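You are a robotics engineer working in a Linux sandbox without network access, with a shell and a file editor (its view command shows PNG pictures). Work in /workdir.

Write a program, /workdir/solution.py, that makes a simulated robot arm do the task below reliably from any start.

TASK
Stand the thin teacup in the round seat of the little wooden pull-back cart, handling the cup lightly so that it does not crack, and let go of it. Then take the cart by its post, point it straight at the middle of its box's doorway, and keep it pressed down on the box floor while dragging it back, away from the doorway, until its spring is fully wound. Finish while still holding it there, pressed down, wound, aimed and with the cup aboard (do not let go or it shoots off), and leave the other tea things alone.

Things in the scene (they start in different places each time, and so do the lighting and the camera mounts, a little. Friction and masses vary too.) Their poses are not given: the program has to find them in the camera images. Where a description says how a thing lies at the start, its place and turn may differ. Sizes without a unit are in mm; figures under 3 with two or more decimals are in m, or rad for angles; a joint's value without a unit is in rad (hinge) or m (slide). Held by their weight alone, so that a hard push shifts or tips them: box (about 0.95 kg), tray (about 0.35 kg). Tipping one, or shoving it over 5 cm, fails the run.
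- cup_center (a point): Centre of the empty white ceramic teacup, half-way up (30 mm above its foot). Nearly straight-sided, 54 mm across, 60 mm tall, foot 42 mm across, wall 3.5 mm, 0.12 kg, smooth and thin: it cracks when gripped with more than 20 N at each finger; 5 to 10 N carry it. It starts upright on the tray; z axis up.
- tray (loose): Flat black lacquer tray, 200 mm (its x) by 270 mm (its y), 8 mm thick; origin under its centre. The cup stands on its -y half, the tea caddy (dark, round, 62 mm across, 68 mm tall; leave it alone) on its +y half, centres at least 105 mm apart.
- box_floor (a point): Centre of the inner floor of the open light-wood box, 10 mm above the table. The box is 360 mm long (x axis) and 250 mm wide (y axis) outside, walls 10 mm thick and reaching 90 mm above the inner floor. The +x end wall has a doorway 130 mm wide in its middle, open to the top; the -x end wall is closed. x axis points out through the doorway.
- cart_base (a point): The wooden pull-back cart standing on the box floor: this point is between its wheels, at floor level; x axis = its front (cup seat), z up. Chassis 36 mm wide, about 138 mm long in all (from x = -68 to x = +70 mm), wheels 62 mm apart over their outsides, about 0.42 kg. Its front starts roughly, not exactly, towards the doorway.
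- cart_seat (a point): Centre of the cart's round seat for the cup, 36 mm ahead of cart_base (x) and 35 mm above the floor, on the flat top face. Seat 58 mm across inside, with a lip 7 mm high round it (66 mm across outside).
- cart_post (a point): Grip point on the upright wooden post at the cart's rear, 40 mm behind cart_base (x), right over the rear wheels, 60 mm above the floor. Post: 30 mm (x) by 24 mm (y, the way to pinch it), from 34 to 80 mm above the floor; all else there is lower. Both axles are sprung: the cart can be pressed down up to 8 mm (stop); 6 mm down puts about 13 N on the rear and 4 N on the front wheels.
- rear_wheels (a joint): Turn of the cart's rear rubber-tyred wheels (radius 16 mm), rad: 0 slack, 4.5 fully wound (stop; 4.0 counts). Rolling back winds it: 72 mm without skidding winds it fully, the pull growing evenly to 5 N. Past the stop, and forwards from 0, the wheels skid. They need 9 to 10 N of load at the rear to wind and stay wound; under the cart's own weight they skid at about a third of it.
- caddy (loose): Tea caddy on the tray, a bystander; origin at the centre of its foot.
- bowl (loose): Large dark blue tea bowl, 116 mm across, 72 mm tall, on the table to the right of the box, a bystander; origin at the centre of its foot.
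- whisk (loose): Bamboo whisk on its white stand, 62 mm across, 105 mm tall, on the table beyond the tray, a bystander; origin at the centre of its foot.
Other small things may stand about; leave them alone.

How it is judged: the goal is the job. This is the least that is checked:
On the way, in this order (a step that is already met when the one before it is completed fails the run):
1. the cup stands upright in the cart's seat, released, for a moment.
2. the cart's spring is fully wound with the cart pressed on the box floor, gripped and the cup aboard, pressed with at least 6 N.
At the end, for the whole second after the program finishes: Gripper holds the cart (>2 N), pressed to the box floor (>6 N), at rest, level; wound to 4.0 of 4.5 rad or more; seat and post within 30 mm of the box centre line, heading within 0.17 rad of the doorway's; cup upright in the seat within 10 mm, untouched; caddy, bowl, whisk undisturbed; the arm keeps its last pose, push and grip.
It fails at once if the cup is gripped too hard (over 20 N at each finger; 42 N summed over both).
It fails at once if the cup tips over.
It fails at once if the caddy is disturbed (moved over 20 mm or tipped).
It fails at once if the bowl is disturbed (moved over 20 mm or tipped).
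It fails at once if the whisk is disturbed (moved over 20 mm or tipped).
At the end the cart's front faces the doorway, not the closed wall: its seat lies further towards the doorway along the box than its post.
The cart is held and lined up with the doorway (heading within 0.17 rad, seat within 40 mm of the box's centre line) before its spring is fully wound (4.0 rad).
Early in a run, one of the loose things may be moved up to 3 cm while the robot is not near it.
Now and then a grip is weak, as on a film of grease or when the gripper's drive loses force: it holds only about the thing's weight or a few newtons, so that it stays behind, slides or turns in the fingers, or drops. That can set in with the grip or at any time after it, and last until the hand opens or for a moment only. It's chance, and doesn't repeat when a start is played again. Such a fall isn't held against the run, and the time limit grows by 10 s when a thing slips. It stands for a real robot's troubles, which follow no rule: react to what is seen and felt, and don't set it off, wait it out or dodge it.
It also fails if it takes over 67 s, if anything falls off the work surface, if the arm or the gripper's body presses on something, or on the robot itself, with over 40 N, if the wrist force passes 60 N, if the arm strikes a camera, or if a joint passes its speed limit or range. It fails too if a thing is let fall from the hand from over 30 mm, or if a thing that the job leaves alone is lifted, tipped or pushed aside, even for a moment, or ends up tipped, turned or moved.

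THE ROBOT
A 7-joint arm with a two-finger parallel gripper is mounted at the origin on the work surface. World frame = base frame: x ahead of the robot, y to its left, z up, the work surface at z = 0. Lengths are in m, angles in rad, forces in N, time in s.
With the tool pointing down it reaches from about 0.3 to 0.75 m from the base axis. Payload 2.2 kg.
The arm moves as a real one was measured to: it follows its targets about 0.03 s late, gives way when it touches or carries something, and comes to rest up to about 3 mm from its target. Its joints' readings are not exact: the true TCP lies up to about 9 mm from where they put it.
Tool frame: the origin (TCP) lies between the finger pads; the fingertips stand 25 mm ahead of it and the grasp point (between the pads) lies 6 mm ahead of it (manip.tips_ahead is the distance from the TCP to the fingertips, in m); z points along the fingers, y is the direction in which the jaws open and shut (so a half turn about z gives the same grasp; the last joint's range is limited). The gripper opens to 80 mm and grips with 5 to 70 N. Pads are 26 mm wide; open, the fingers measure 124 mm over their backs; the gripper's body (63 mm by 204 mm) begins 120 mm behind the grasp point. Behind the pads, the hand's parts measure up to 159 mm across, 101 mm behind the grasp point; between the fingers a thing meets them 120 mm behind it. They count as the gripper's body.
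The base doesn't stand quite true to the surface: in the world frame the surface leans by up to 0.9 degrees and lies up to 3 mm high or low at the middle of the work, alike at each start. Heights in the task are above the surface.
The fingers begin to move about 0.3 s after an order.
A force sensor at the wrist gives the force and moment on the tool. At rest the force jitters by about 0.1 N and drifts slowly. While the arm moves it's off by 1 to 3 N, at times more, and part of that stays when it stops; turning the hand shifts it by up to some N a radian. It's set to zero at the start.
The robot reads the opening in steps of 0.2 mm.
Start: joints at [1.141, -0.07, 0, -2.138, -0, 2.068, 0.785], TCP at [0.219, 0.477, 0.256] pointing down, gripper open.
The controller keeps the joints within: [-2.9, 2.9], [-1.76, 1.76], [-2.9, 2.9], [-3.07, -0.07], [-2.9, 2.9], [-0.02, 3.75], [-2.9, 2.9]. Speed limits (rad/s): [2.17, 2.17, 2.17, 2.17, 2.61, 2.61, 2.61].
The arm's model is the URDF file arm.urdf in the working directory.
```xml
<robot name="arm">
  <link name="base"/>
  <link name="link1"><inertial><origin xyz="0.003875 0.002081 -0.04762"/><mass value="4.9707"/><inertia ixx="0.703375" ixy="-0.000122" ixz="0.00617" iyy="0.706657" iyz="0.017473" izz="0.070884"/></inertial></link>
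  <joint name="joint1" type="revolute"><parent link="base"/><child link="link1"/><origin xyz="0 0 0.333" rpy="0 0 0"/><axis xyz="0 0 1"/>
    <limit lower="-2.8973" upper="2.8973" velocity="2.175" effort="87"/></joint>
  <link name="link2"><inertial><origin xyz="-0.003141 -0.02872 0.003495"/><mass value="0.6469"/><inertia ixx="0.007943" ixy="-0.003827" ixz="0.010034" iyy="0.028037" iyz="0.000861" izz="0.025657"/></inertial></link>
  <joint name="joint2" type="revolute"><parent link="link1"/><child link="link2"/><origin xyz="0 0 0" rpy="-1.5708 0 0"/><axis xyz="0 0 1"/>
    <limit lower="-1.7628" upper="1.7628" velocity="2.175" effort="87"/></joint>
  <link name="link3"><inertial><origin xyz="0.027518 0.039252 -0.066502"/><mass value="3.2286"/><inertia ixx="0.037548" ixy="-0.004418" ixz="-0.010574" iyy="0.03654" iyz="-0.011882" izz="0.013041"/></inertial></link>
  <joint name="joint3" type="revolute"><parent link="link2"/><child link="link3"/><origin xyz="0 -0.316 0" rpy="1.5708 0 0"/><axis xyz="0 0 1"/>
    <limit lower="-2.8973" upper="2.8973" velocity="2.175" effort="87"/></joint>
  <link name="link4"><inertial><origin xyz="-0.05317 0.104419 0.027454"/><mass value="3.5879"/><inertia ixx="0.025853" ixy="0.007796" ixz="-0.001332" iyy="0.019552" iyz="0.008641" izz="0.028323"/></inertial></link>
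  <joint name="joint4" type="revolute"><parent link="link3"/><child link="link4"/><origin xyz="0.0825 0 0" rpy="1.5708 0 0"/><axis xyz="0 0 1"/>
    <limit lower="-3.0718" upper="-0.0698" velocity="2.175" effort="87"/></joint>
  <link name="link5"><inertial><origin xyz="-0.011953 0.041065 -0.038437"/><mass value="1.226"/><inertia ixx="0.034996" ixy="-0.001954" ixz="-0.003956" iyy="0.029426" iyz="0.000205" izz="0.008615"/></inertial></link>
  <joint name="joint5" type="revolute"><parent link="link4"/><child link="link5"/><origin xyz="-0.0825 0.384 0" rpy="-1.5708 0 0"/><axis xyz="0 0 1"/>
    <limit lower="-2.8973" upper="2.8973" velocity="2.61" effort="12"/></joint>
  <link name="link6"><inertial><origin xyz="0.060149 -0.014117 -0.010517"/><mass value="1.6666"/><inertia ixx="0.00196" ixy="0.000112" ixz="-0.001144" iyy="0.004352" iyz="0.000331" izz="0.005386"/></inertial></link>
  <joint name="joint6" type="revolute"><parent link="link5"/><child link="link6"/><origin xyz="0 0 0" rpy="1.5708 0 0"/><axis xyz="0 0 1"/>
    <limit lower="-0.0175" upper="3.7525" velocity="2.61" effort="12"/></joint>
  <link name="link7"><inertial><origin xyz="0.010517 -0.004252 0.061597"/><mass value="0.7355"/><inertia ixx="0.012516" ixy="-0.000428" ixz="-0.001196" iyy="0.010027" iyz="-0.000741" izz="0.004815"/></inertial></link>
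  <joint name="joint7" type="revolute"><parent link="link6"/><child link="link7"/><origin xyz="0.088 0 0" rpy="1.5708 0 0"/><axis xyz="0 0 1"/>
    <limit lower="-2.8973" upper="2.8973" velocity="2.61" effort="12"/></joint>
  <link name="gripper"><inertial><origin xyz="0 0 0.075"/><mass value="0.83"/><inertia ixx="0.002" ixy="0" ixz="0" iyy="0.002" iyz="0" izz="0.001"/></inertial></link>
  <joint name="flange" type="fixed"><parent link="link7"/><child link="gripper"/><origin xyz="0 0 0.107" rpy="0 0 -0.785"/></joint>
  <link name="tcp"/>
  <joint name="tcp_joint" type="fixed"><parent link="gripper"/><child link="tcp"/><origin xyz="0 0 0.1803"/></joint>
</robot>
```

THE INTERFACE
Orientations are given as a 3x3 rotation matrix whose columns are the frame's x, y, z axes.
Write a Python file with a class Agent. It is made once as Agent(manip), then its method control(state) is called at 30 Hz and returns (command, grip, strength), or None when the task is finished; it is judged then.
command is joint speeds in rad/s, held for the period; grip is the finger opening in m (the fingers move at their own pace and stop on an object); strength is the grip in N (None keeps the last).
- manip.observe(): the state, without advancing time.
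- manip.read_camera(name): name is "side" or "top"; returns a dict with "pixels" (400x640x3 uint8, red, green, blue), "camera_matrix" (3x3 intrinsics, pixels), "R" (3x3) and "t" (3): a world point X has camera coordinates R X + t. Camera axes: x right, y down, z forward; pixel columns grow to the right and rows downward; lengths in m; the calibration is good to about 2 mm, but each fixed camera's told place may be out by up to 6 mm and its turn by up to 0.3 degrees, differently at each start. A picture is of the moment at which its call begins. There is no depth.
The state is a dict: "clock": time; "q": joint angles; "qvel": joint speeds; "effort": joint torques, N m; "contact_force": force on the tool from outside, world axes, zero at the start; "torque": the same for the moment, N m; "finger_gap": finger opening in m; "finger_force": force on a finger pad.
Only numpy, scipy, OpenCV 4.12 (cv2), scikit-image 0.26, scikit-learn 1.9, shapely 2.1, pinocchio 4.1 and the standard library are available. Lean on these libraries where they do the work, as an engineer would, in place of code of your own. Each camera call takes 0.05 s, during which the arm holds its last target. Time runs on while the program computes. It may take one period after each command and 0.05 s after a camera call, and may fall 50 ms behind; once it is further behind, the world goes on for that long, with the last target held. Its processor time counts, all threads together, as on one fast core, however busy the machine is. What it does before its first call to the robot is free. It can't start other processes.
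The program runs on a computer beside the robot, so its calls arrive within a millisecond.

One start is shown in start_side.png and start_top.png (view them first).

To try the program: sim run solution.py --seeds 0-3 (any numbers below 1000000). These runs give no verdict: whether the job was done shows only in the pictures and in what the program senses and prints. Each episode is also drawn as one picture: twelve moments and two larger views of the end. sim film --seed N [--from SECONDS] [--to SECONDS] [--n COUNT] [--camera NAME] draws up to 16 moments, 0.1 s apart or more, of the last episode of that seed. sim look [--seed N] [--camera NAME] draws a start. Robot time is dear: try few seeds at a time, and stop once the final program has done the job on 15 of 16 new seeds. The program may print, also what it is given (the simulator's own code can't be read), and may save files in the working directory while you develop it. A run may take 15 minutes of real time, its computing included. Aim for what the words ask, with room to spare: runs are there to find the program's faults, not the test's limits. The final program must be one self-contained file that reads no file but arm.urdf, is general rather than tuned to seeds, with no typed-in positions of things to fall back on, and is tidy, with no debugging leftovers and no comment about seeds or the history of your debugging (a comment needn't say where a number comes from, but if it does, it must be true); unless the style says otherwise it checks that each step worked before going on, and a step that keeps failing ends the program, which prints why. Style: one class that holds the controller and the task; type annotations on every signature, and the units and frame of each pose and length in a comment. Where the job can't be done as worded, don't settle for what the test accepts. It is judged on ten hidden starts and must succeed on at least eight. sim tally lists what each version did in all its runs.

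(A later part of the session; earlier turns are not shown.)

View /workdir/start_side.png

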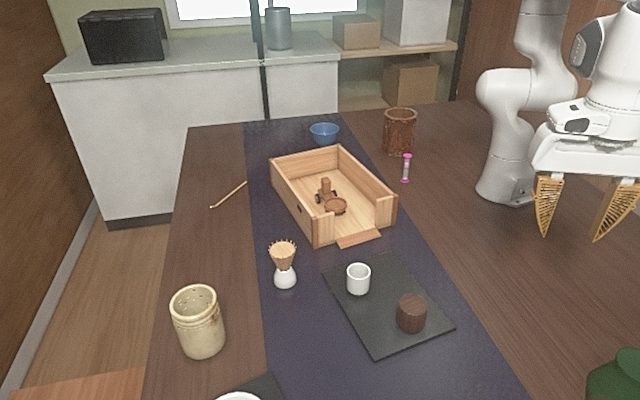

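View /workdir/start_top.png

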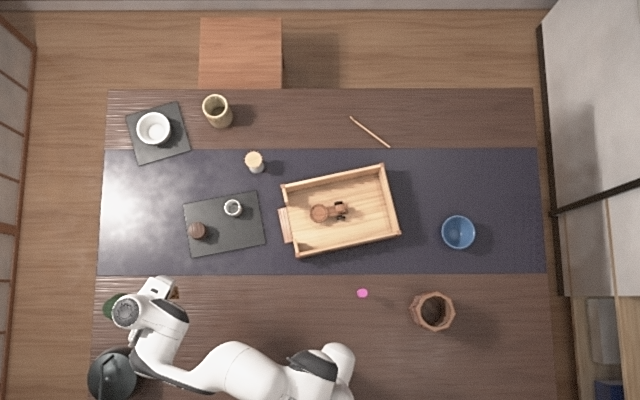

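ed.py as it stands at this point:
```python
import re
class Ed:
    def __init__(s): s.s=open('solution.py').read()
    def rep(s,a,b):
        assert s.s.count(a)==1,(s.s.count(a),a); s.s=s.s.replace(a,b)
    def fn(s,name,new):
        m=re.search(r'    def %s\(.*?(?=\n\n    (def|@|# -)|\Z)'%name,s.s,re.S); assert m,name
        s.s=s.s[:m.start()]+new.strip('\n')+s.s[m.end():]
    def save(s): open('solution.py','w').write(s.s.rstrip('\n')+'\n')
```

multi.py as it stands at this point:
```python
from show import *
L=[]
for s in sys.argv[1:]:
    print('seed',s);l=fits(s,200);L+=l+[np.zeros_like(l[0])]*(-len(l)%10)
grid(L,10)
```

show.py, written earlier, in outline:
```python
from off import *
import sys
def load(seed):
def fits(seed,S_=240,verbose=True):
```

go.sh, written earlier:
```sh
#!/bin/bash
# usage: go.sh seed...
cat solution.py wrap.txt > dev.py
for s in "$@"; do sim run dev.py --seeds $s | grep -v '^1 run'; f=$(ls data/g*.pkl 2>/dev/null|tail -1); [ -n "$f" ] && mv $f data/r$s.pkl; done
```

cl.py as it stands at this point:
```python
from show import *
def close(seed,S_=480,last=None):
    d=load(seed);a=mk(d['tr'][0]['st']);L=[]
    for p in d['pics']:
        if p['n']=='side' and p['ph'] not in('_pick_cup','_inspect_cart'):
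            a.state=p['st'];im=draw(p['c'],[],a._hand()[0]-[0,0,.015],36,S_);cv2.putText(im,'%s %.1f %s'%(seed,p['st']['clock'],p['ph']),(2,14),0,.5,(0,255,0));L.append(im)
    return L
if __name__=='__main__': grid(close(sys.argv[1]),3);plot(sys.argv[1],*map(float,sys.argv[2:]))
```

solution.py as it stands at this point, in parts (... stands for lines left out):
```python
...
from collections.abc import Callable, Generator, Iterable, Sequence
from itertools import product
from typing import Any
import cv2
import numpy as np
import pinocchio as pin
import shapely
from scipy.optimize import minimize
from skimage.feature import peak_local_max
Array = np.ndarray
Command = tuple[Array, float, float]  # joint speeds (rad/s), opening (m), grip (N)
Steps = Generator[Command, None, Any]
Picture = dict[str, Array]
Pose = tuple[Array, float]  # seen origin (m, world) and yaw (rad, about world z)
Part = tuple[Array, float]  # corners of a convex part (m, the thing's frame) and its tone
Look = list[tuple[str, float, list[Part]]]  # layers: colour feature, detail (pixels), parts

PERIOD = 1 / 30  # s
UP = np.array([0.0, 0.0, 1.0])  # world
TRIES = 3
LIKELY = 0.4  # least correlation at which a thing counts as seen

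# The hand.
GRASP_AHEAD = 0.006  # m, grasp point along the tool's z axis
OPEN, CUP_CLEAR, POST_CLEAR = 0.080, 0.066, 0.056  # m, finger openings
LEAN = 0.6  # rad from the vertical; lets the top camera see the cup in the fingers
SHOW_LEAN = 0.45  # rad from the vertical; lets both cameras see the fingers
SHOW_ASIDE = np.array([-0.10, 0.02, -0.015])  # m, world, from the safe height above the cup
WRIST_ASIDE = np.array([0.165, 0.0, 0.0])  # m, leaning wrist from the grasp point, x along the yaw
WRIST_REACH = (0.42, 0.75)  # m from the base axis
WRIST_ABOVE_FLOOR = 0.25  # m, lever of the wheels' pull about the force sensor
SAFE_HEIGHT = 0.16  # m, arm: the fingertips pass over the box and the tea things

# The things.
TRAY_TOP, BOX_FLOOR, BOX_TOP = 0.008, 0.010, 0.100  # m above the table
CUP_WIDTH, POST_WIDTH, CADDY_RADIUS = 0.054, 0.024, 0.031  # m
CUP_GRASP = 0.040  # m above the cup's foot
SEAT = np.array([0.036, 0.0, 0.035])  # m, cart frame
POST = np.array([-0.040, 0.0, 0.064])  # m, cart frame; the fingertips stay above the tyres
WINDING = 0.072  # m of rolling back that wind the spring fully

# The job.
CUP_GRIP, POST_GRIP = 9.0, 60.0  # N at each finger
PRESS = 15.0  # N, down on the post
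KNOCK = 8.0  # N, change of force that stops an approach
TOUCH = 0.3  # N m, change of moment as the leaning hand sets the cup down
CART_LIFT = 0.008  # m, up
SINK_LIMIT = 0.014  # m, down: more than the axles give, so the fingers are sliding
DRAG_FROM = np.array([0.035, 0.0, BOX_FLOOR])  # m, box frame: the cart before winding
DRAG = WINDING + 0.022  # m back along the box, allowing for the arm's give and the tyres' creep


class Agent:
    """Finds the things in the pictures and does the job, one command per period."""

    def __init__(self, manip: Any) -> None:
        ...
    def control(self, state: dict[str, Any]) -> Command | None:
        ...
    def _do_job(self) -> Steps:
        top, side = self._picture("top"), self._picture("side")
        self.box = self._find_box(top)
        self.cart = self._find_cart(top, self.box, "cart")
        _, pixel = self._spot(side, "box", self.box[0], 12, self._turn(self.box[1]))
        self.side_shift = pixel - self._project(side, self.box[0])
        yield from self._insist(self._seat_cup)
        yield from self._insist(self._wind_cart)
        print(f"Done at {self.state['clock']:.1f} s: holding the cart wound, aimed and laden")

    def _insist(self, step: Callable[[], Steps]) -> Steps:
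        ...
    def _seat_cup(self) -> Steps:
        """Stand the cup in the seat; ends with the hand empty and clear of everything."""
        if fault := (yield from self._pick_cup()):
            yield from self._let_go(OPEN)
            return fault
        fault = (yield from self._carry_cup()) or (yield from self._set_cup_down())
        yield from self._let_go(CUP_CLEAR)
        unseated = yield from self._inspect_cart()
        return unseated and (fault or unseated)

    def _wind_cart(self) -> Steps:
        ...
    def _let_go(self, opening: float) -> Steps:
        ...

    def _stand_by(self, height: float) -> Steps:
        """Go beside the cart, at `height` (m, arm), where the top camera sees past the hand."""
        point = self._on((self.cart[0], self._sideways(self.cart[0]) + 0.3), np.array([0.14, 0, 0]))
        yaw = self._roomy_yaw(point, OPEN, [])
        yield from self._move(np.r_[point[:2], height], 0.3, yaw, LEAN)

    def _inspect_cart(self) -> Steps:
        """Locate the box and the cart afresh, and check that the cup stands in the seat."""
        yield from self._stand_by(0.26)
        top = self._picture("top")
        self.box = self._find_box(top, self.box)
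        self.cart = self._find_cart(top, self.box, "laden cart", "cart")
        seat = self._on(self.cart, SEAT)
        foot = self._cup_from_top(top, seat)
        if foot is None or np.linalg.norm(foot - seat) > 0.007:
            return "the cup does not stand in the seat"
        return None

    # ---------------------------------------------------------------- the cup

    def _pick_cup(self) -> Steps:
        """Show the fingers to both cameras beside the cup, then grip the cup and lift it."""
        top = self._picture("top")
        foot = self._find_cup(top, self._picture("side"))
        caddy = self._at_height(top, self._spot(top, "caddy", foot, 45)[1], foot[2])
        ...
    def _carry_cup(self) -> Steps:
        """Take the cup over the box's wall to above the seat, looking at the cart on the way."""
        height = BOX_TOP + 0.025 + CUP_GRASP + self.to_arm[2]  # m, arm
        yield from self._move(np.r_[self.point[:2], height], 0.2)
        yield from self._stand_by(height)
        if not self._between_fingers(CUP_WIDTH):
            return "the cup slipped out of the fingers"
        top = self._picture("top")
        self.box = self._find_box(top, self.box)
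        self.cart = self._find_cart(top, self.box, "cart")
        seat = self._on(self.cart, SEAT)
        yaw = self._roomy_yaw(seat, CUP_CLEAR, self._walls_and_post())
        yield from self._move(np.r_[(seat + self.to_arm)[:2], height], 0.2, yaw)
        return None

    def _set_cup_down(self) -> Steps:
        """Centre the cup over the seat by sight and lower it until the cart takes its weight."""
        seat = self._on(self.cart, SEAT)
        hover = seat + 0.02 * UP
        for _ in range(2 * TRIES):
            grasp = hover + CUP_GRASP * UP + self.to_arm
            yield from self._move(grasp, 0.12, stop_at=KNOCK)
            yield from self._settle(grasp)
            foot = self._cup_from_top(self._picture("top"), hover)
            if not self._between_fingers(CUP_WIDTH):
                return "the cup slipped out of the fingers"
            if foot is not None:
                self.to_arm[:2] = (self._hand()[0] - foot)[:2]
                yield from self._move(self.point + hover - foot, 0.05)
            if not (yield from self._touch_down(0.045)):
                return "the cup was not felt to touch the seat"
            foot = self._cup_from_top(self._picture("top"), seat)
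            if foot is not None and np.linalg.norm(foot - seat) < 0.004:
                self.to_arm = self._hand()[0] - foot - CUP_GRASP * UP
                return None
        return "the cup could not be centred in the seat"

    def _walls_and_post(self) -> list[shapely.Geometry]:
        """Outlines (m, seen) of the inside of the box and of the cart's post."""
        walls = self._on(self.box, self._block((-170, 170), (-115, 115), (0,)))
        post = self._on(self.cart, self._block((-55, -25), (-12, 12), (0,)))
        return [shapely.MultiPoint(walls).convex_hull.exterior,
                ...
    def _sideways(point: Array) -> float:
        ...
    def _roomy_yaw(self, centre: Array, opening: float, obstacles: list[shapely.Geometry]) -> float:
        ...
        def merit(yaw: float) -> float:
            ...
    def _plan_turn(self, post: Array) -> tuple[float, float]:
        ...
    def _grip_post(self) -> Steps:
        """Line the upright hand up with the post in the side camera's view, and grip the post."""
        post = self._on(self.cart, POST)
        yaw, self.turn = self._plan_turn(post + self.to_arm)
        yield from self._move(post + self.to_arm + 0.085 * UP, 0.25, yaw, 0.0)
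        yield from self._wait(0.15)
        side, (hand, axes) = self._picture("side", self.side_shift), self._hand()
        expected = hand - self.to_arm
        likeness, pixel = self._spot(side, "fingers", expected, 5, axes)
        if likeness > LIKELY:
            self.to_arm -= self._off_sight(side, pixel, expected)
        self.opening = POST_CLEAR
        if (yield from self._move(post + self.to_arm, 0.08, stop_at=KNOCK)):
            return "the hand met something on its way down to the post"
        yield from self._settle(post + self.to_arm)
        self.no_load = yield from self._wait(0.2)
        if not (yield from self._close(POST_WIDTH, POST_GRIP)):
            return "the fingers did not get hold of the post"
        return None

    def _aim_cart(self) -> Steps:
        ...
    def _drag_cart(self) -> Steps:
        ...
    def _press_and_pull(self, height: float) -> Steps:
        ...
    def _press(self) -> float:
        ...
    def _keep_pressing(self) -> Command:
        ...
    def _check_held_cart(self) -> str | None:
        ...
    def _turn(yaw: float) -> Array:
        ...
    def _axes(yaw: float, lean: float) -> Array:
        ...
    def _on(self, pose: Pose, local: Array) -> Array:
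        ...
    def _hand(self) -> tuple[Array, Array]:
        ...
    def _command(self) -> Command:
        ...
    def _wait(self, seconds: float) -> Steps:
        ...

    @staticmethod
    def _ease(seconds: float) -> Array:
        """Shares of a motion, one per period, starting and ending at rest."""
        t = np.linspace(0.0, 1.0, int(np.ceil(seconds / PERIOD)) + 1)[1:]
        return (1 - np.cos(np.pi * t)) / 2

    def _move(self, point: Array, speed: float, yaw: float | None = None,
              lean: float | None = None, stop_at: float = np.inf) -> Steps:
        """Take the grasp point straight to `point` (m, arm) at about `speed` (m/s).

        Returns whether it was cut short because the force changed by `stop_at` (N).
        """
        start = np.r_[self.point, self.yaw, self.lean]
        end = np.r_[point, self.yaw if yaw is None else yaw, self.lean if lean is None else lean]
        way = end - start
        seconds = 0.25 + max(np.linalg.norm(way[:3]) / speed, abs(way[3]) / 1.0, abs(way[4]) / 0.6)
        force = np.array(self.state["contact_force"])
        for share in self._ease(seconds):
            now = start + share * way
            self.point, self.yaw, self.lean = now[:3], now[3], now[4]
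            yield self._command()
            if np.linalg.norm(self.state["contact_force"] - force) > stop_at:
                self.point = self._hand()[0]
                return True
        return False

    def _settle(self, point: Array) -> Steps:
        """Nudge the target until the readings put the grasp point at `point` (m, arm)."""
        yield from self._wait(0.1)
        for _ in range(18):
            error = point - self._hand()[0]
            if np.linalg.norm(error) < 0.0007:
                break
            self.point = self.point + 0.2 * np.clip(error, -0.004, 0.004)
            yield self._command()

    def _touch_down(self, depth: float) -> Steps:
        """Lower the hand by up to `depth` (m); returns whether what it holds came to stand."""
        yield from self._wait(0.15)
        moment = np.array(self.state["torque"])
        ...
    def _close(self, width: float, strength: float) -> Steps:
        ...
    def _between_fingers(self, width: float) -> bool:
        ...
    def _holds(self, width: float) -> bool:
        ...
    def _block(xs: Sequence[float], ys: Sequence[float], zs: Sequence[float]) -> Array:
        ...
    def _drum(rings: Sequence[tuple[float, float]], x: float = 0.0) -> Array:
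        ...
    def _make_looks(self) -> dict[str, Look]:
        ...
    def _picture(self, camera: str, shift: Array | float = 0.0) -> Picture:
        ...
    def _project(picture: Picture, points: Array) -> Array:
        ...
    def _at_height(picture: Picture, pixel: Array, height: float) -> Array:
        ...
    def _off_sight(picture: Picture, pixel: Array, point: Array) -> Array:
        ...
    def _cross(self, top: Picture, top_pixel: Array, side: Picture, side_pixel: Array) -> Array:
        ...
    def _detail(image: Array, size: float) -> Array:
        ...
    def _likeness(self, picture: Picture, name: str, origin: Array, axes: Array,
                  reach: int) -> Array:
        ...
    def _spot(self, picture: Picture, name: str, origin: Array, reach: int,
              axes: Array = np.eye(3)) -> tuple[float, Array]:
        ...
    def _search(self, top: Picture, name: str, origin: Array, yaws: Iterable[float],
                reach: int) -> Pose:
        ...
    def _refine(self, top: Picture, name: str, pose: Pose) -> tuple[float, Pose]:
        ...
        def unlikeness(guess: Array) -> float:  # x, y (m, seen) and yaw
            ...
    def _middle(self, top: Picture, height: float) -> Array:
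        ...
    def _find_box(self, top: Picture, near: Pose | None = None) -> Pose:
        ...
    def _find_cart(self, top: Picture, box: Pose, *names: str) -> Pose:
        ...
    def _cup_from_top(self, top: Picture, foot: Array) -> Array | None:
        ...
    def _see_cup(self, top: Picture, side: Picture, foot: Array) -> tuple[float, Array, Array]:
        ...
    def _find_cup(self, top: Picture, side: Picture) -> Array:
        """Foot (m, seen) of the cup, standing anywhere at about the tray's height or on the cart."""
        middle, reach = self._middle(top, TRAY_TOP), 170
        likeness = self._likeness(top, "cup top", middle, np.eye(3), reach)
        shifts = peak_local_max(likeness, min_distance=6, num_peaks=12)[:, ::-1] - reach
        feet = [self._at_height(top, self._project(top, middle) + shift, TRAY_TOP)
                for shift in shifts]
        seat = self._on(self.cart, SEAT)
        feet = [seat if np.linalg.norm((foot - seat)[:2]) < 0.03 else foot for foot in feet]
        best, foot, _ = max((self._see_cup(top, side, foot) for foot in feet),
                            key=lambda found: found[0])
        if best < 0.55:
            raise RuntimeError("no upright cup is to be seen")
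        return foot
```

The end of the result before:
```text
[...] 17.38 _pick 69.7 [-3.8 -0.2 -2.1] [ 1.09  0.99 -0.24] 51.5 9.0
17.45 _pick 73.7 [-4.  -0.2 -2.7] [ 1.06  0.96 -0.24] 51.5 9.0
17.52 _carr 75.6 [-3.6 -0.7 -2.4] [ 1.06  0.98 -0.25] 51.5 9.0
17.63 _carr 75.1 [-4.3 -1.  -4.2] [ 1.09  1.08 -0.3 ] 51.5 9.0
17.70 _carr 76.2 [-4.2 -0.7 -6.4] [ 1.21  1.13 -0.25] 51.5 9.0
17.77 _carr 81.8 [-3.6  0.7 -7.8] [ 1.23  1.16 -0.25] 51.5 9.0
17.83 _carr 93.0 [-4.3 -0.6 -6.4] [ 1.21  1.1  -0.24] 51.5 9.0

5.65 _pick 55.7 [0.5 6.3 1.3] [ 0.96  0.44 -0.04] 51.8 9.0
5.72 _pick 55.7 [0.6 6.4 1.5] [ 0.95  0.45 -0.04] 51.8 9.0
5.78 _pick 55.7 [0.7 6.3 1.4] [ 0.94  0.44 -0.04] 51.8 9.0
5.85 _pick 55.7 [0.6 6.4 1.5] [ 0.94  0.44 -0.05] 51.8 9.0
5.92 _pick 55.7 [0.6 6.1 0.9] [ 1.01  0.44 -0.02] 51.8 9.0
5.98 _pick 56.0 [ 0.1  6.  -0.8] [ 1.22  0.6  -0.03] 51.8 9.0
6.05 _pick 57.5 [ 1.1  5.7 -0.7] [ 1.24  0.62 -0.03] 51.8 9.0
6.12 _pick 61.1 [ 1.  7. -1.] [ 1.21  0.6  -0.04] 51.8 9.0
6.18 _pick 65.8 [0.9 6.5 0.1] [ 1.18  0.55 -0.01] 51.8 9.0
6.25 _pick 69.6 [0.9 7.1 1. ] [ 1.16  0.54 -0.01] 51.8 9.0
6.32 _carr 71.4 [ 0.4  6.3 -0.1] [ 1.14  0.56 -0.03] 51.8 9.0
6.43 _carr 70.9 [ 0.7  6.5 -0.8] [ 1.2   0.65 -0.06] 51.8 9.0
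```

```bash
cd /workdir; python3 -c "
from cl import *
L=[]
for s in (1,5,11):
  d=load(s);a=mk(d['tr'][0]['st'])
  for p in d['pics']:
    a.state=p['st'];h,R=a._hand()
    if p['ph']=='_set_cup_down': print(s,(h*1e3).round(1),R[:,2])
    if p['n']=='side' and p['ph']=='_pick_cup' and p['st']['finger_gap']<.06: L.append(draw(p['c'],[],h,50,400))
grid(L,4);plot(11,10,14.5)
"
```

View /workdir/pics/z.png

View /workdir/pics/p.png

```text
1 [ 645.6 -238.6  112.9] [-0.1353 -0.546  -0.8268]
1 [ 642.8 -239.7   87.9] [-0.1383 -0.548  -0.825 ]
5 [ 517.8 -190.8  117.4] [-0.1965 -0.5262 -0.8273]
5 [ 514.5 -194.2   90.2] [-0.1989 -0.5283 -0.8254]
11 [ 582.6 -202.1  109.8] [-0.4848 -0.284  -0.8272]
11 [ 578.2 -201.8   85.4] [-0.4876 -0.2845 -0.8254]
```

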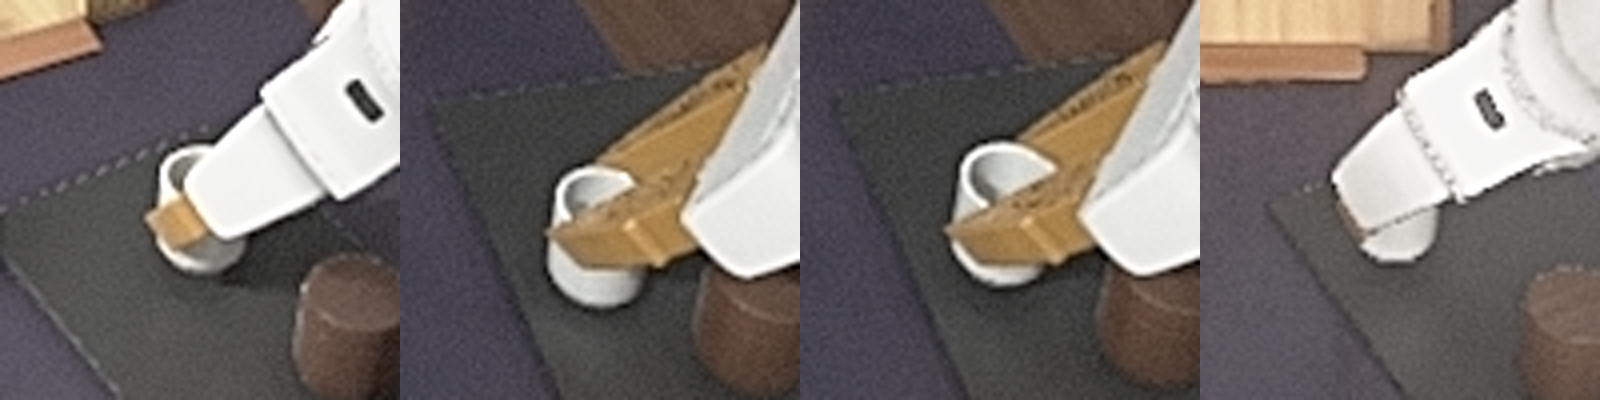

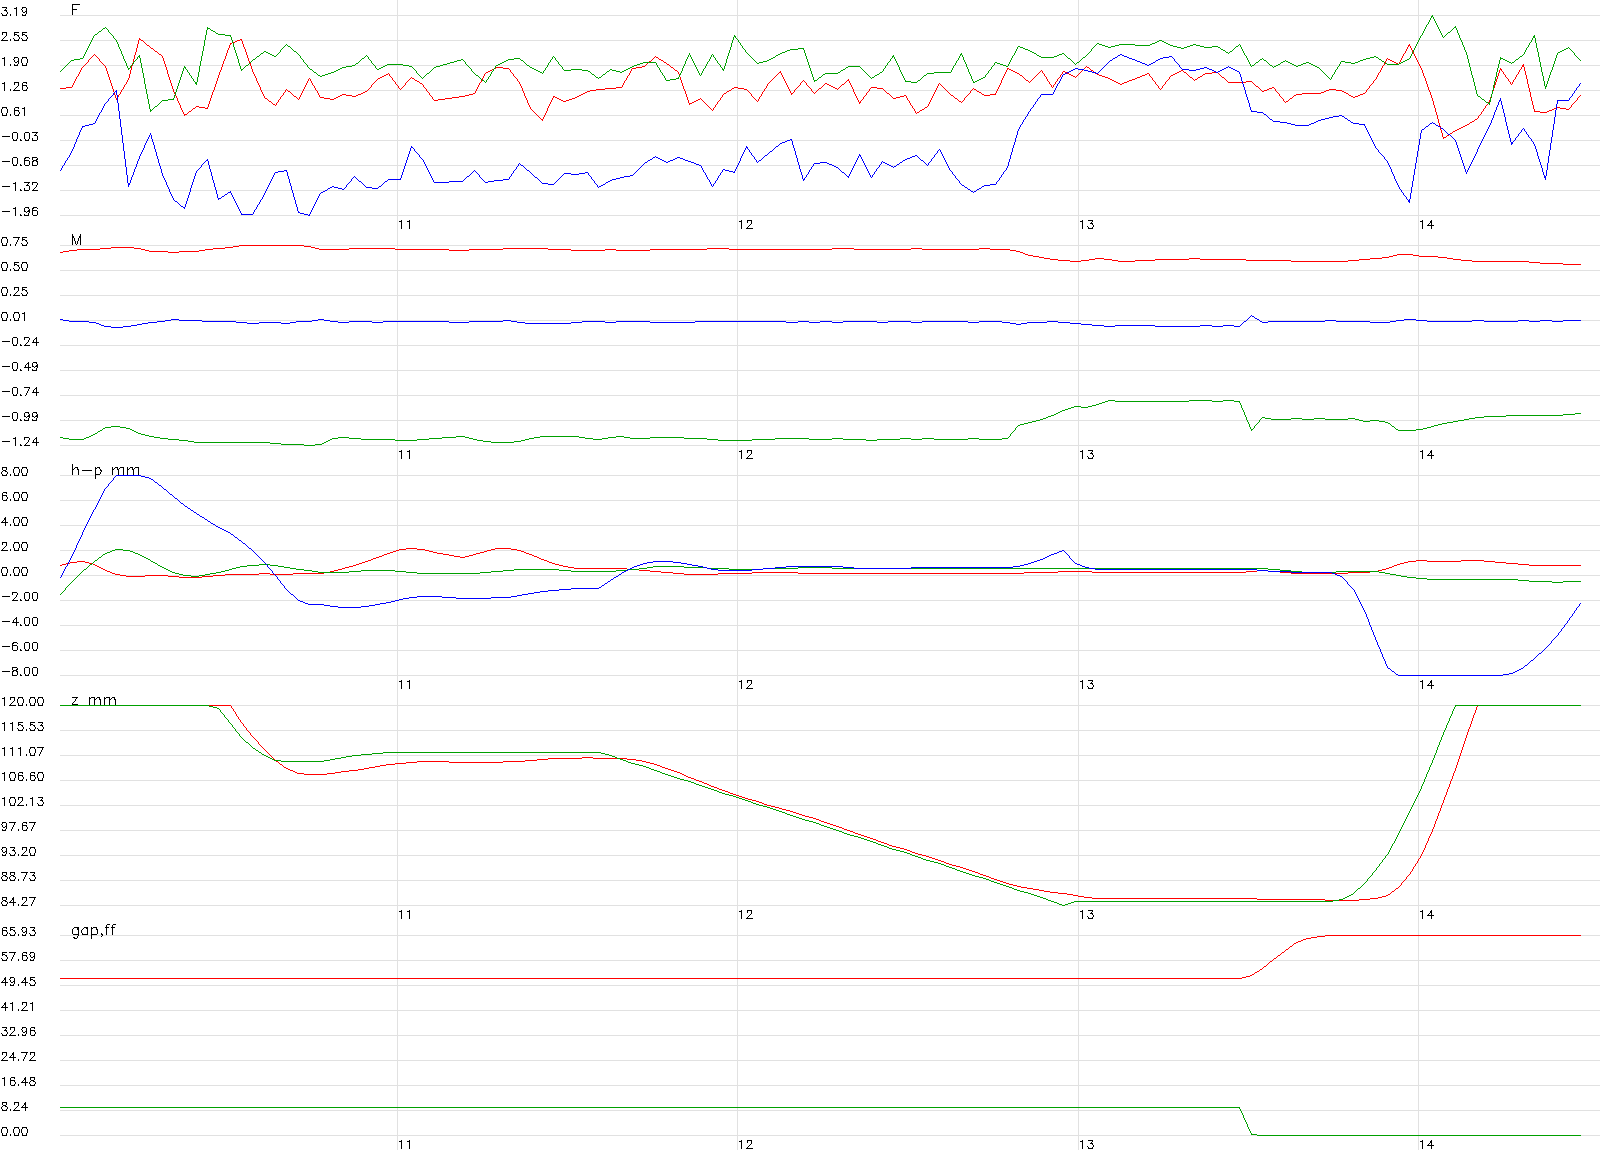

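```bash
cd /workdir; python3 - <<'E'
from ed import Ed
e=Ed()
e.fn('_move','''
    def _move(self, point: Array, speed: float, yaw: float | None = None,
              lean: float | None = None, stop: Callable[[], bool] | None = None) -> Steps:
        """Take the grasp point straight to `point` (m, arm) at about `speed` (m/s).

        Returns whether `stop` cut the motion short.
        """
        start = np.r_[self.point, self.yaw, self.lean]
        end = np.r_[point, self.yaw if yaw is None else yaw, self.lean if lean is None else lean]
        way = end - start
        seconds = 0.25 + max(np.linalg.norm(way[:3]) / speed, *np.abs(way[3:]) / TURN_RATES)
        for share in self._ease(seconds):
            now = start + share * way
            self.point, self.yaw, self.lean = now[:3], now[3], now[4]
            yield self._command()
            if stop and stop():
                self.point = self._hand()[0]
                return True
        return False

    def _approach(self, point: Array) -> Steps:
        """Go slowly to `point` (m, arm); returns whether the way was free."""
        force = np.array(self.state["contact_force"])

        def knocked() -> bool:
            return np.linalg.norm(self.state["contact_force"] - force) > KNOCK

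        return not (yield from self._move(point, 0.08, stop=knocked))
''')
e.fn('_settle','@@');e.rep('@@\n\n','')
e.rep('SAFE_HEIGHT =','TURN_RATES = (1.0, 0.6)  # rad/s of yaw and of lean\nSAFE_HEIGHT =')
e.fn('_wait','''
    def _wait(self, seconds: float, sense: str = "contact_force") -> Steps:
        """Hold the target; returns the mean of the wrist reading named (N or N m, world)."""
        readings = []
        for _ in range(round(seconds / PERIOD)):
            yield self._command()
            readings.append(self.state[sense])
        return np.mean(readings, axis=0)
''')
e.fn('_pick_cup','''
    def _grip_cup(self) -> Steps:
        """Show the fingers to both cameras beside the cup, then grip the cup lightly."""
        top = self._picture("top")
        foot = self._find_cup(top, self._picture("side"))
        caddy = self._at_height(top, self._spot(top, "caddy", foot, 45)[1], foot[2])
        yield from self._move(np.r_[foot[:2], SAFE_HEIGHT] + SHOW_ASIDE, 0.25, np.pi / 2, SHOW_LEAN)
        yield from self._wait(0.2)

        top, side = self._picture("top"), self._picture("side")
        likeness, foot, pixel = self._see_cup(top, side, foot)
        if likeness < LIKELY:
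            return "the cup was lost from sight"
        side["camera_matrix"][:2, 2] += pixel - self._project(side, foot)
        hand, axes = self._hand()
        from_top, top_pixel = self._spot(top, "fingers", hand, 8, axes)
        from_side, side_pixel = self._spot(side, "fingers", hand, 14, axes)
        if min(from_top, from_side) > LIKELY:
            self.to_arm = hand - self._cross(top, top_pixel, side, side_pixel)
        elif not self.to_arm.any():
            return "the fingers are not to be seen"
        likeness, pixel = self._spot(side, "caddy", caddy, 20)
        if likeness > LIKELY:
            caddy = self._at_height(side, pixel, caddy[2])

        obstacles = [shapely.Point(caddy).buffer(CADDY_RADIUS), *self._walls_and_post()]
        yaw = self._roomy_yaw(foot, OPEN, obstacles)
        grasp = foot + CUP_GRASP * UP + self.to_arm
        yield from self._move(grasp - 0.1 * self._axes(yaw, LEAN)[:, 2], 0.2, yaw, LEAN)
        if not (yield from self._approach(grasp)):
            return "the hand met something on its way down to the cup"
        self.no_moment = yield from self._wait(0.25, "torque")
        if not (yield from self._close(CUP_GAP, CUP_GRIP)):
            return "the fingers did not get hold of the cup"
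        return None

    def _lift_cup(self) -> Steps:
        """Raise the cup a little, feel its weight and raise it over the height of the box."""
        grasp, gap = self.point, self.state["finger_gap"]

        def slipping() -> bool:
            return gap - self.state["finger_gap"] > 0.00035 or not self._holds(CUP_GAP)

        yield from self._move(grasp + 0.012 * UP, 0.05)
        moment = (yield from self._wait(0.25, "torque")) - self.no_moment
        if moment @ self._hand()[1][:, 1] > CUP_MOMENT:
            high = np.r_[grasp[:2], BOX_TOP + 0.02 + CUP_GRASP + self.to_arm[2]]
            if not (yield from self._move(high, 0.2, stop=slipping)):
                return None
        if self._between_fingers(CUP_GAP):
            yield from self._approach(grasp)
        return "the cup slipped as it was lifted"
''')
e.rep('if fault := (yield from self._pick_cup()):','if fault := (yield from self._grip_cup()) or (yield from self._lift_cup()):')
e.rep('''        height = BOX_TOP + 0.025 + CUP_GRASP + self.to_arm[2]  # m, arm
        yield from self._move(np.r_[self.point[:2], height], 0.2)
''','''        height = self.point[2]  # m, arm
''')
e.fn('_set_cup_down','''
    def _set_cup_down(self) -> Steps:
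        """Centre the cup over the seat by sight and lower it until the cart takes its weight."""
        seat = self._on(self.cart, SEAT)
        hover = seat + 0.018 * UP
        for _ in range(TRIES):
            yield from self._approach(hover + CUP_GRASP * UP + self.to_arm)
            yield from self._wait(0.1)
            if not self._between_fingers(CUP_GAP):
                return "the cup slipped out of the fingers"
            foot = self._cup_from_top(self._picture("top"), hover)
            if foot is not None:
                self.to_arm[:2] = (self._hand()[0] - foot)[:2]
                yield from self._move(np.r_[(seat + self.to_arm)[:2], self.point[2]], 0.05)
            if not (yield from self._touch_down(0.04)):
                return "the cup was not felt to touch the seat"
            foot = self._cup_from_top(self._picture("top"), seat - SEAT_GIVE * UP)
            if foot is not None and np.linalg.norm((foot - seat)[:2]) < 0.005:
                self.to_arm = self._hand()[0] - foot - CUP_GRASP * UP
                return None
        return "the cup could not be centred in the seat"
''')
e.rep('''        if (yield from self._move(post + self.to_arm, 0.08, stop_at=KNOCK)):
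            return "the hand met something on its way down to the post"
        yield from self._settle(post + self.to_arm)
        self.no_load = yield from self._wait(0.2)''','''        if not (yield from self._approach(post + self.to_arm)):
            return "the hand met something on its way down to the post"
        self.no_load = yield from self._wait(0.3)''')
e.rep('CUP_WIDTH, POST_WIDTH, CADDY_RADIUS = 0.054, 0.024, 0.031  # m','CUP_GAP, POST_GAP = 0.052, 0.023  # m, finger openings when gripping them\nCADDY_RADIUS = 0.031  # m')
e.s=e.s.replace('CUP_WIDTH','CUP_GAP').replace('POST_WIDTH','POST_GAP')
e.rep('CART_LIFT =','CUP_MOMENT = 0.08  # N m, least moment that the hanging cup adds on the leaning hand\nSEAT_GIVE = 0.003  # m, down, under that touch\nCART_LIFT =')
e.rep('''TOUCH = 0.3  # N m, change of moment as the leaning hand sets the cup down
CUP_MOMENT = 0.08  # N m, least moment that the hanging cup adds on the leaning hand
''','''CUP_MOMENT = 0.08  # N m, least moment that the hanging cup adds on the leaning hand
TOUCH = 0.3  # N m, change of moment as the leaning hand sets the cup down
''')
e.rep('WINDING + 0.022','WINDING + 0.020')
e.fn('_find_cart','''
    def _fit_cart(self, top: Picture, name: str) -> tuple[float, Pose]:
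        """Likeness and pose of the cart, anywhere in the box, with the look named."""
        floor, yaws = self.box[0] + BOX_FLOOR * UP, np.arange(0, 2 * np.pi, 0.15)
        return self._refine(top, name, self._search(top, name, floor, yaws, 38))

    def _find_cart(self, top: Picture) -> Pose:
        """Pose of the empty cart (origin on the box floor)."""
        likeness, cart = self._fit_cart(top, "cart")
        if likeness < LIKELY:
            raise RuntimeError("the cart is not to be seen in the box")
        return cart
''')
e.s=e.s.replace('self._find_cart(top, self.box, "cart")','self._find_cart(top)')
e.fn('_inspect_cart','''
    def _inspect_cart(self) -> Steps:
        """Locate the box and the cart afresh, and check that the cup stands in the seat."""
        yield from self._stand_by(SAFE_HEIGHT + 0.03)
        top = self._picture("top")
        self.box = self._find_box(top, self.box)
        likeness, self.cart = self._fit_cart(top, "laden cart")
        seat = self._on(self.cart, SEAT)
        foot = self._cup_from_top(top, seat)
        if likeness > SURE and foot is not None and np.linalg.norm(foot - seat) < 0.007:
            return None
        self.cart = self._find_cart(top)
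        return "the cup does not stand in the seat"
''')
e.rep('LIKELY = 0.4  # least correlation at which a thing counts as seen','LIKELY = 0.4  # least correlation at which a thing counts as seen\nSURE = 0.52  # the same, where something else might be mistaken for it')
e.rep('if best < 0.55','if best < SURE')
e.save()
w=open('wrap.txt').read().replace('_pick_cup','_grip_cup _lift_cup')
w+='''def _cl(s,w,f):
    r=yield from _Base._close(s,w,f)
    if f>20: s._picture('side')
    return r
Agent._close=_cl
def _wt(s,t,sense="contact_force"):
    r=yield from _Base._wait(s,t,sense)
    if s.ph=='_lift_cup': print('cup moment %.3f'%((r-s.no_moment)@s._hand()[1][:,1]))
    if s.ph=='_aim_cart': print('cart weight %.1f'%(s.no_load-r)[2])
    return r
Agent._wait=_wt
'''
open('wrap.txt','w').write(w)
E
sed -i 's/_pick_cup/_grip_cup/g' st.py cl.py; sed -i "s/not in('_grip_cup',/not in('start','_grip_cup',/" cl.py; sed -i "s/grep -v '^1 run'/grep -v -e '^1 run' -e drawn -e printed:/; " go.sh
./go.sh 9 4 7 3; python3 st.py 9 4 7 3; python3 multi.py 9 4 7 3 | grep -e seed -e grip -e set_; python3 -c "
from cl import *
grid(sum([close(s,320) for s in (9,4,7,3)],[]),6)"
```

View /workdir/pics/z.png

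```text
seed 9: ran (29.23 s, 0.43 s of it while the program computed)
  peaks (forces smoothed over 0.04 s; joint_speed as a share of its limit): {'wrist_N': 17.31, 'joint_speed': 0.76}
    cup moment 0.217
    cart weight 5.5
    cart weight 5.5
    Done at 27.9 s: holding the cart wound, aimed and laden
seed 4: ran (29.7 s, 0.47 s of it while the program computed)
  peaks (forces smoothed over 0.04 s; joint_speed as a share of its limit): {'wrist_N': 16.15, 'joint_speed': 0.44}
    cup moment 0.257
    cart weight 5.1
    cart weight 5.3
    Done at 28.4 s: holding the cart wound, aimed and laden
seed 7: ran (31.32 s, 0.46 s of it while the program computed)
  peaks (forces smoothed over 0.04 s; joint_speed as a share of its limit): {'wrist_N': 16.87, 'joint_speed': 0.41}
    cup moment 0.246
    cart weight 5.7
    cart weight 5.6
    Done at 30.0 s: holding the cart wound, aimed and laden
seed 3: ran (32.5 s, 0.4 s of it while the program computed)
  peaks (forces smoothed over 0.04 s; joint_speed as a share of its limit): {'wrist_N': 16.25, 'joint_speed': 0.45}
    cup moment 0.237
    cart weight 5.7
    cart weight 5.5
    Done at 31.1 s: holding the cart wound, aimed and laden
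-- 9 end 27.9
  cart moved 1.9 box 0.1 cupmoved 0.2 set[-4.3 -0.5] set[0.7 0.4] ins[-0.6  0.8]
  grip:fin 0.60 [-1.5  2.3] aim_:cup 0.89 [-0.1 -0.3] drag:cup 0.90 [-0.  -1.1]
  low {'gri:fingers': 0.6}
  pull [ 6.4  8.1  9.4 10.1 10.6 13.2 13.5] end 13.2 travel 86 load min 18.9 end 20.3 sink 11.3 12.7
-- 4 end 28.4
  cart moved 1.2 box 0.2 cupmoved 0.4 set[-2.6  1.9] set[-2.4 -0.2] ins[-2.3  1.2]
  grip:fin 0.65 [-1.3  3.3] aim_:cup 0.75 [1. 1.] drag:cup 0.81 [ 1.3 -0.4]
  low {}
  pull [ 6.1  7.7  8.6  9.5 10.  10.4 11.6] end 11.0 travel 85 load min 18.0 end 19.2 sink 11.0 13.1
-- 7 end 30.0
  cart moved 0.6 box 0.9 cupmoved 0.3 set[4.2 3.3] set[0.1 0.6] ins[-4.7  0.5]
  grip:fin 0.65 [0.1 1.8] aim_:cup 0.78 [ 0.5 -0.1] drag:cup 0.85 [ 0.  -1.3]
  low {}
  pull [ 6.8  8.6  9.6 10.5 10.8 12.7 12.2] end 12.1 travel 85 load min 19.4 end 20.8 sink 10.6 12.4
-- 3 end 31.1
  cart moved 0.3 box 0.6 cupmoved 0.4 set[-1.4  0.2] set[-1.8  0.7] ins[ 0.3 -1. ]
  grip:fin 0.64 [-1.6  1.8] aim_:cup 0.77 [0.9 1.4] drag:cup 0.79 [0.4 0.1]
  low {'set:cup top': 0.59}
  pull [ 6.   7.7  9.  10.  10.3 10.6 10.5] end 10.1 travel 88 load min 19.3 end 20.6 sink 11.9 13.7
seed 9
6.1 _grip_cup None [-6.8 -3.7  6.3]
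12.9 _set_cup_down None [-4.3 -3.4  3.8]
19.8 _grip_post None [-9.2 -5.6 10.4]
seed 4
6.0 _grip_cup None [ 2.6 -2.9  9.3]
13.5 _set_cup_down None [ 6.4 -4.1  3.9]
20.3 _grip_post None [ 1.6 -8.1 12.6]
seed 7
6.2 _grip_cup None [0.6 2.3 8.2]
13.2 _set_cup_down None [-4.  -0.9  5.7]
20.2 _grip_post None [-4.5 -3.3 10.5]
seed 3
6.0 _grip_cup None [ 1.4  6.4 10.2]
13.0 _set_cup_down None [3.3 5.4 6.9]
21.4 _grip_post None [-1.6  4.4 11.8]
```

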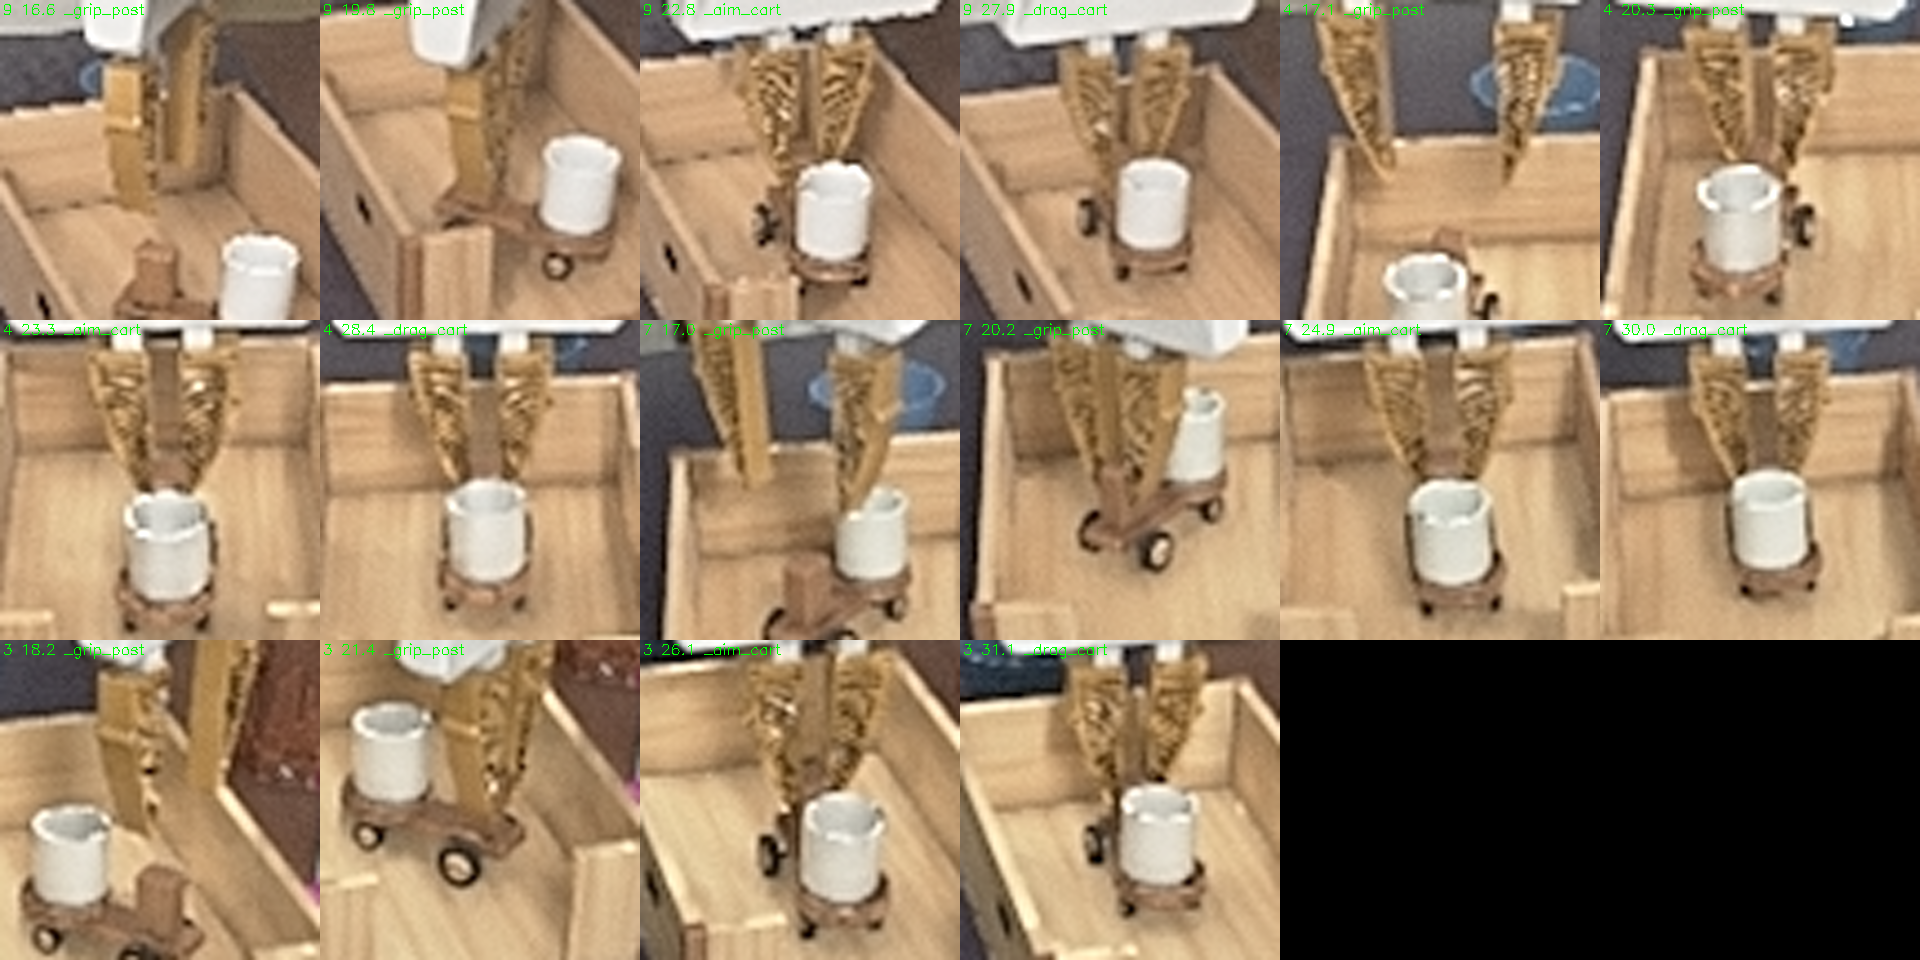

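```bash
cd /workdir; cat > pit.py <<'E'
from show import *
for s in sys.argv[1:]:
    d=load(s);a=mk(d['tr'][0]['st']);F=d['fits'];box=[f[5][1] for f in F if f[2]=='_refine' and f[4][0]=='box'][-1];cart=[f[5][1] for f in F if f[4][0]=='laden cart'][-1];ta=d['ev'][-1][3]/1e3;o=[]
    for p in d['pics']:
        if p['n']=='side' and abs(p['st']['finger_gap']-.022)<.004:
            a.state=p['st'];h,R=a._hand();a.manip.c=p['c'];c=a._picture('side',p['shift']);yaw=cart[1] if p['ph']=='_grip_post' else box[1]
            seat=a._on((h-ta,yaw),S.SEAT-S.POST);v,px=a._spot(c,'cup side',seat,8);o.append('%s %.2f %s'%(p['ph'][1:5],v,(px-a._project(c,seat)).round(1)))
    v,px=a._spot(c,'box',box[0],8,a._turn(box[1]));loc=a._turn(-box[1])@(h-ta-box[0])
    q=np.array([x['st']['qvel'] for x in d['tr']])/a.model.velocityLimit;k,j=np.unravel_index(np.abs(q).argmax(),q.shape);x=d['tr'][k]
    tr=[x for x in d['tr'] if x['ph']=='_drag_cart'];f=np.array([(y['st']['contact_force']-tr[0]['st']['contact_force'])@a._turn(box[1]) for y in tr])
    print(s,*o,'| box px',(px-a._project(c,box[0])).round(1),'post',(loc*1e3).round(0),'head %.3f'%((np.arctan2(R[1,0],R[0,0])-box[1]+1.57)%np.pi-1.57),'| v %.2f j%d'%(abs(q[k,j]),j+1),x['ph'],x['q'].round(2))
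    n=len(f)//10*10;g=f[-n:].reshape(-1,10,3).mean(1);print('   along',g[:,0].round(1),'\n   lat  ',g[:,1].round(1))
E
python3 pit.py 9 4 7 3 1
```

```text
9 grip 0.88 [-0.3 -0.3] aim_ 0.89 [-0.1 -0.3] drag 0.90 [-0.  -1.1] | box px [-2.2 -2. ] post [-91.  -1.  66.] head 0.001 | v 0.76 j7 _grip_post [-0.12  0.15 -0.18 -2.1   0.03  2.25 -2.1 ]
   along [-0.1  0.1  0.4  0.4  0.4  0.5  2.3  3.2  3.7  4.9  5.5  6.3  8.   8.5  8.5] 
   lat   [0.4 1.1 2.1 3.1 3.5 3.8 3.6 4.3 4.3 3.9 4.  4.5 2.3 1.3 1.4]
4 grip 0.81 [0.2 0.9] aim_ 0.75 [1. 1.] drag 0.81 [ 1.3 -0.4] | box px [-1.1 -1.8] post [-91.  -1.  65.] head 0.000 | v 0.44 j2 _grip_cup [ 1.07  0.28 -0.03 -1.82 -0.09  1.84  0.46]
   along [-0.1 -0.2 -0.4 -0.6 -1.3 -1.4  0.5  2.5  3.8  4.5  5.1  6.2  6.   6.9  6.6] 
   lat   [0.3 1.2 2.2 3.3 3.9 4.4 4.4 4.7 5.7 5.6 4.5 4.2 3.5 1.5 1.4]
7 grip 0.55 [1.  0.4] aim_ 0.78 [ 0.5 -0.1] drag 0.85 [ 0.  -1.3] | box px [-0.6 -1.6] post [-90.  -2.  66.] head 0.000 | v 0.41 j7 _aim_cart [-0.14  0.55 -0.1  -1.69  0.07  2.24  0.95]
   along [-0.2 -0.1 -0.1 -0.2 -0.4 -0.6  1.4  3.5  4.2  5.6  6.1  6.6  8.   7.9  7.8] 
   lat   [0.2 0.6 1.9 2.8 3.6 3.9 3.4 3.1 3.3 3.1 2.9 2.2 1.3 0.6 0.9]
3 grip 0.78 [-0.6  0.7] aim_ 0.77 [0.9 1.4] drag 0.79 [0.4 0.1] | box px [-1.9 -1.9] post [-93.  -2.  66.] head 0.001 | v 0.45 j7 _aim_cart [-0.13 -0.04 -0.04 -2.57 -0.    2.52  0.19]
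   along [-0.1 -0.3 -0.3 -0.6 -1.5 -1.7  0.7  2.7  3.2  4.3  5.1  5.6  5.4  5.9  5.8] 
   lat   [-0.2  1.2  2.7  4.2  5.   5.3  4.7  4.5  4.7  4.2  3.9  3.1  1.8  0.6  0.7]
1 aim_ 0.73 [ 0.  -1.1] drag 0.74 [-0.2 -1.2] | box px [-2.2 -3.6] post [-94.  -3.  66.] head -0.001 | v 0.43 j7 _grip_post [-0.16  0.31  0.02 -1.81 -0.22  2.15 -0.87]
   along [0.2 0.1 0.3 0.4 0.3 0.3 1.9 2.9 3.4 4.7 5.6 6.5 6.9 6.9 6.6] 
   lat   [ 0.5  1.5  2.6  3.3  3.7  3.9  3.6  3.2  2.4  1.2  0.7 -0.8 -0.2  0.1  0.2]
```

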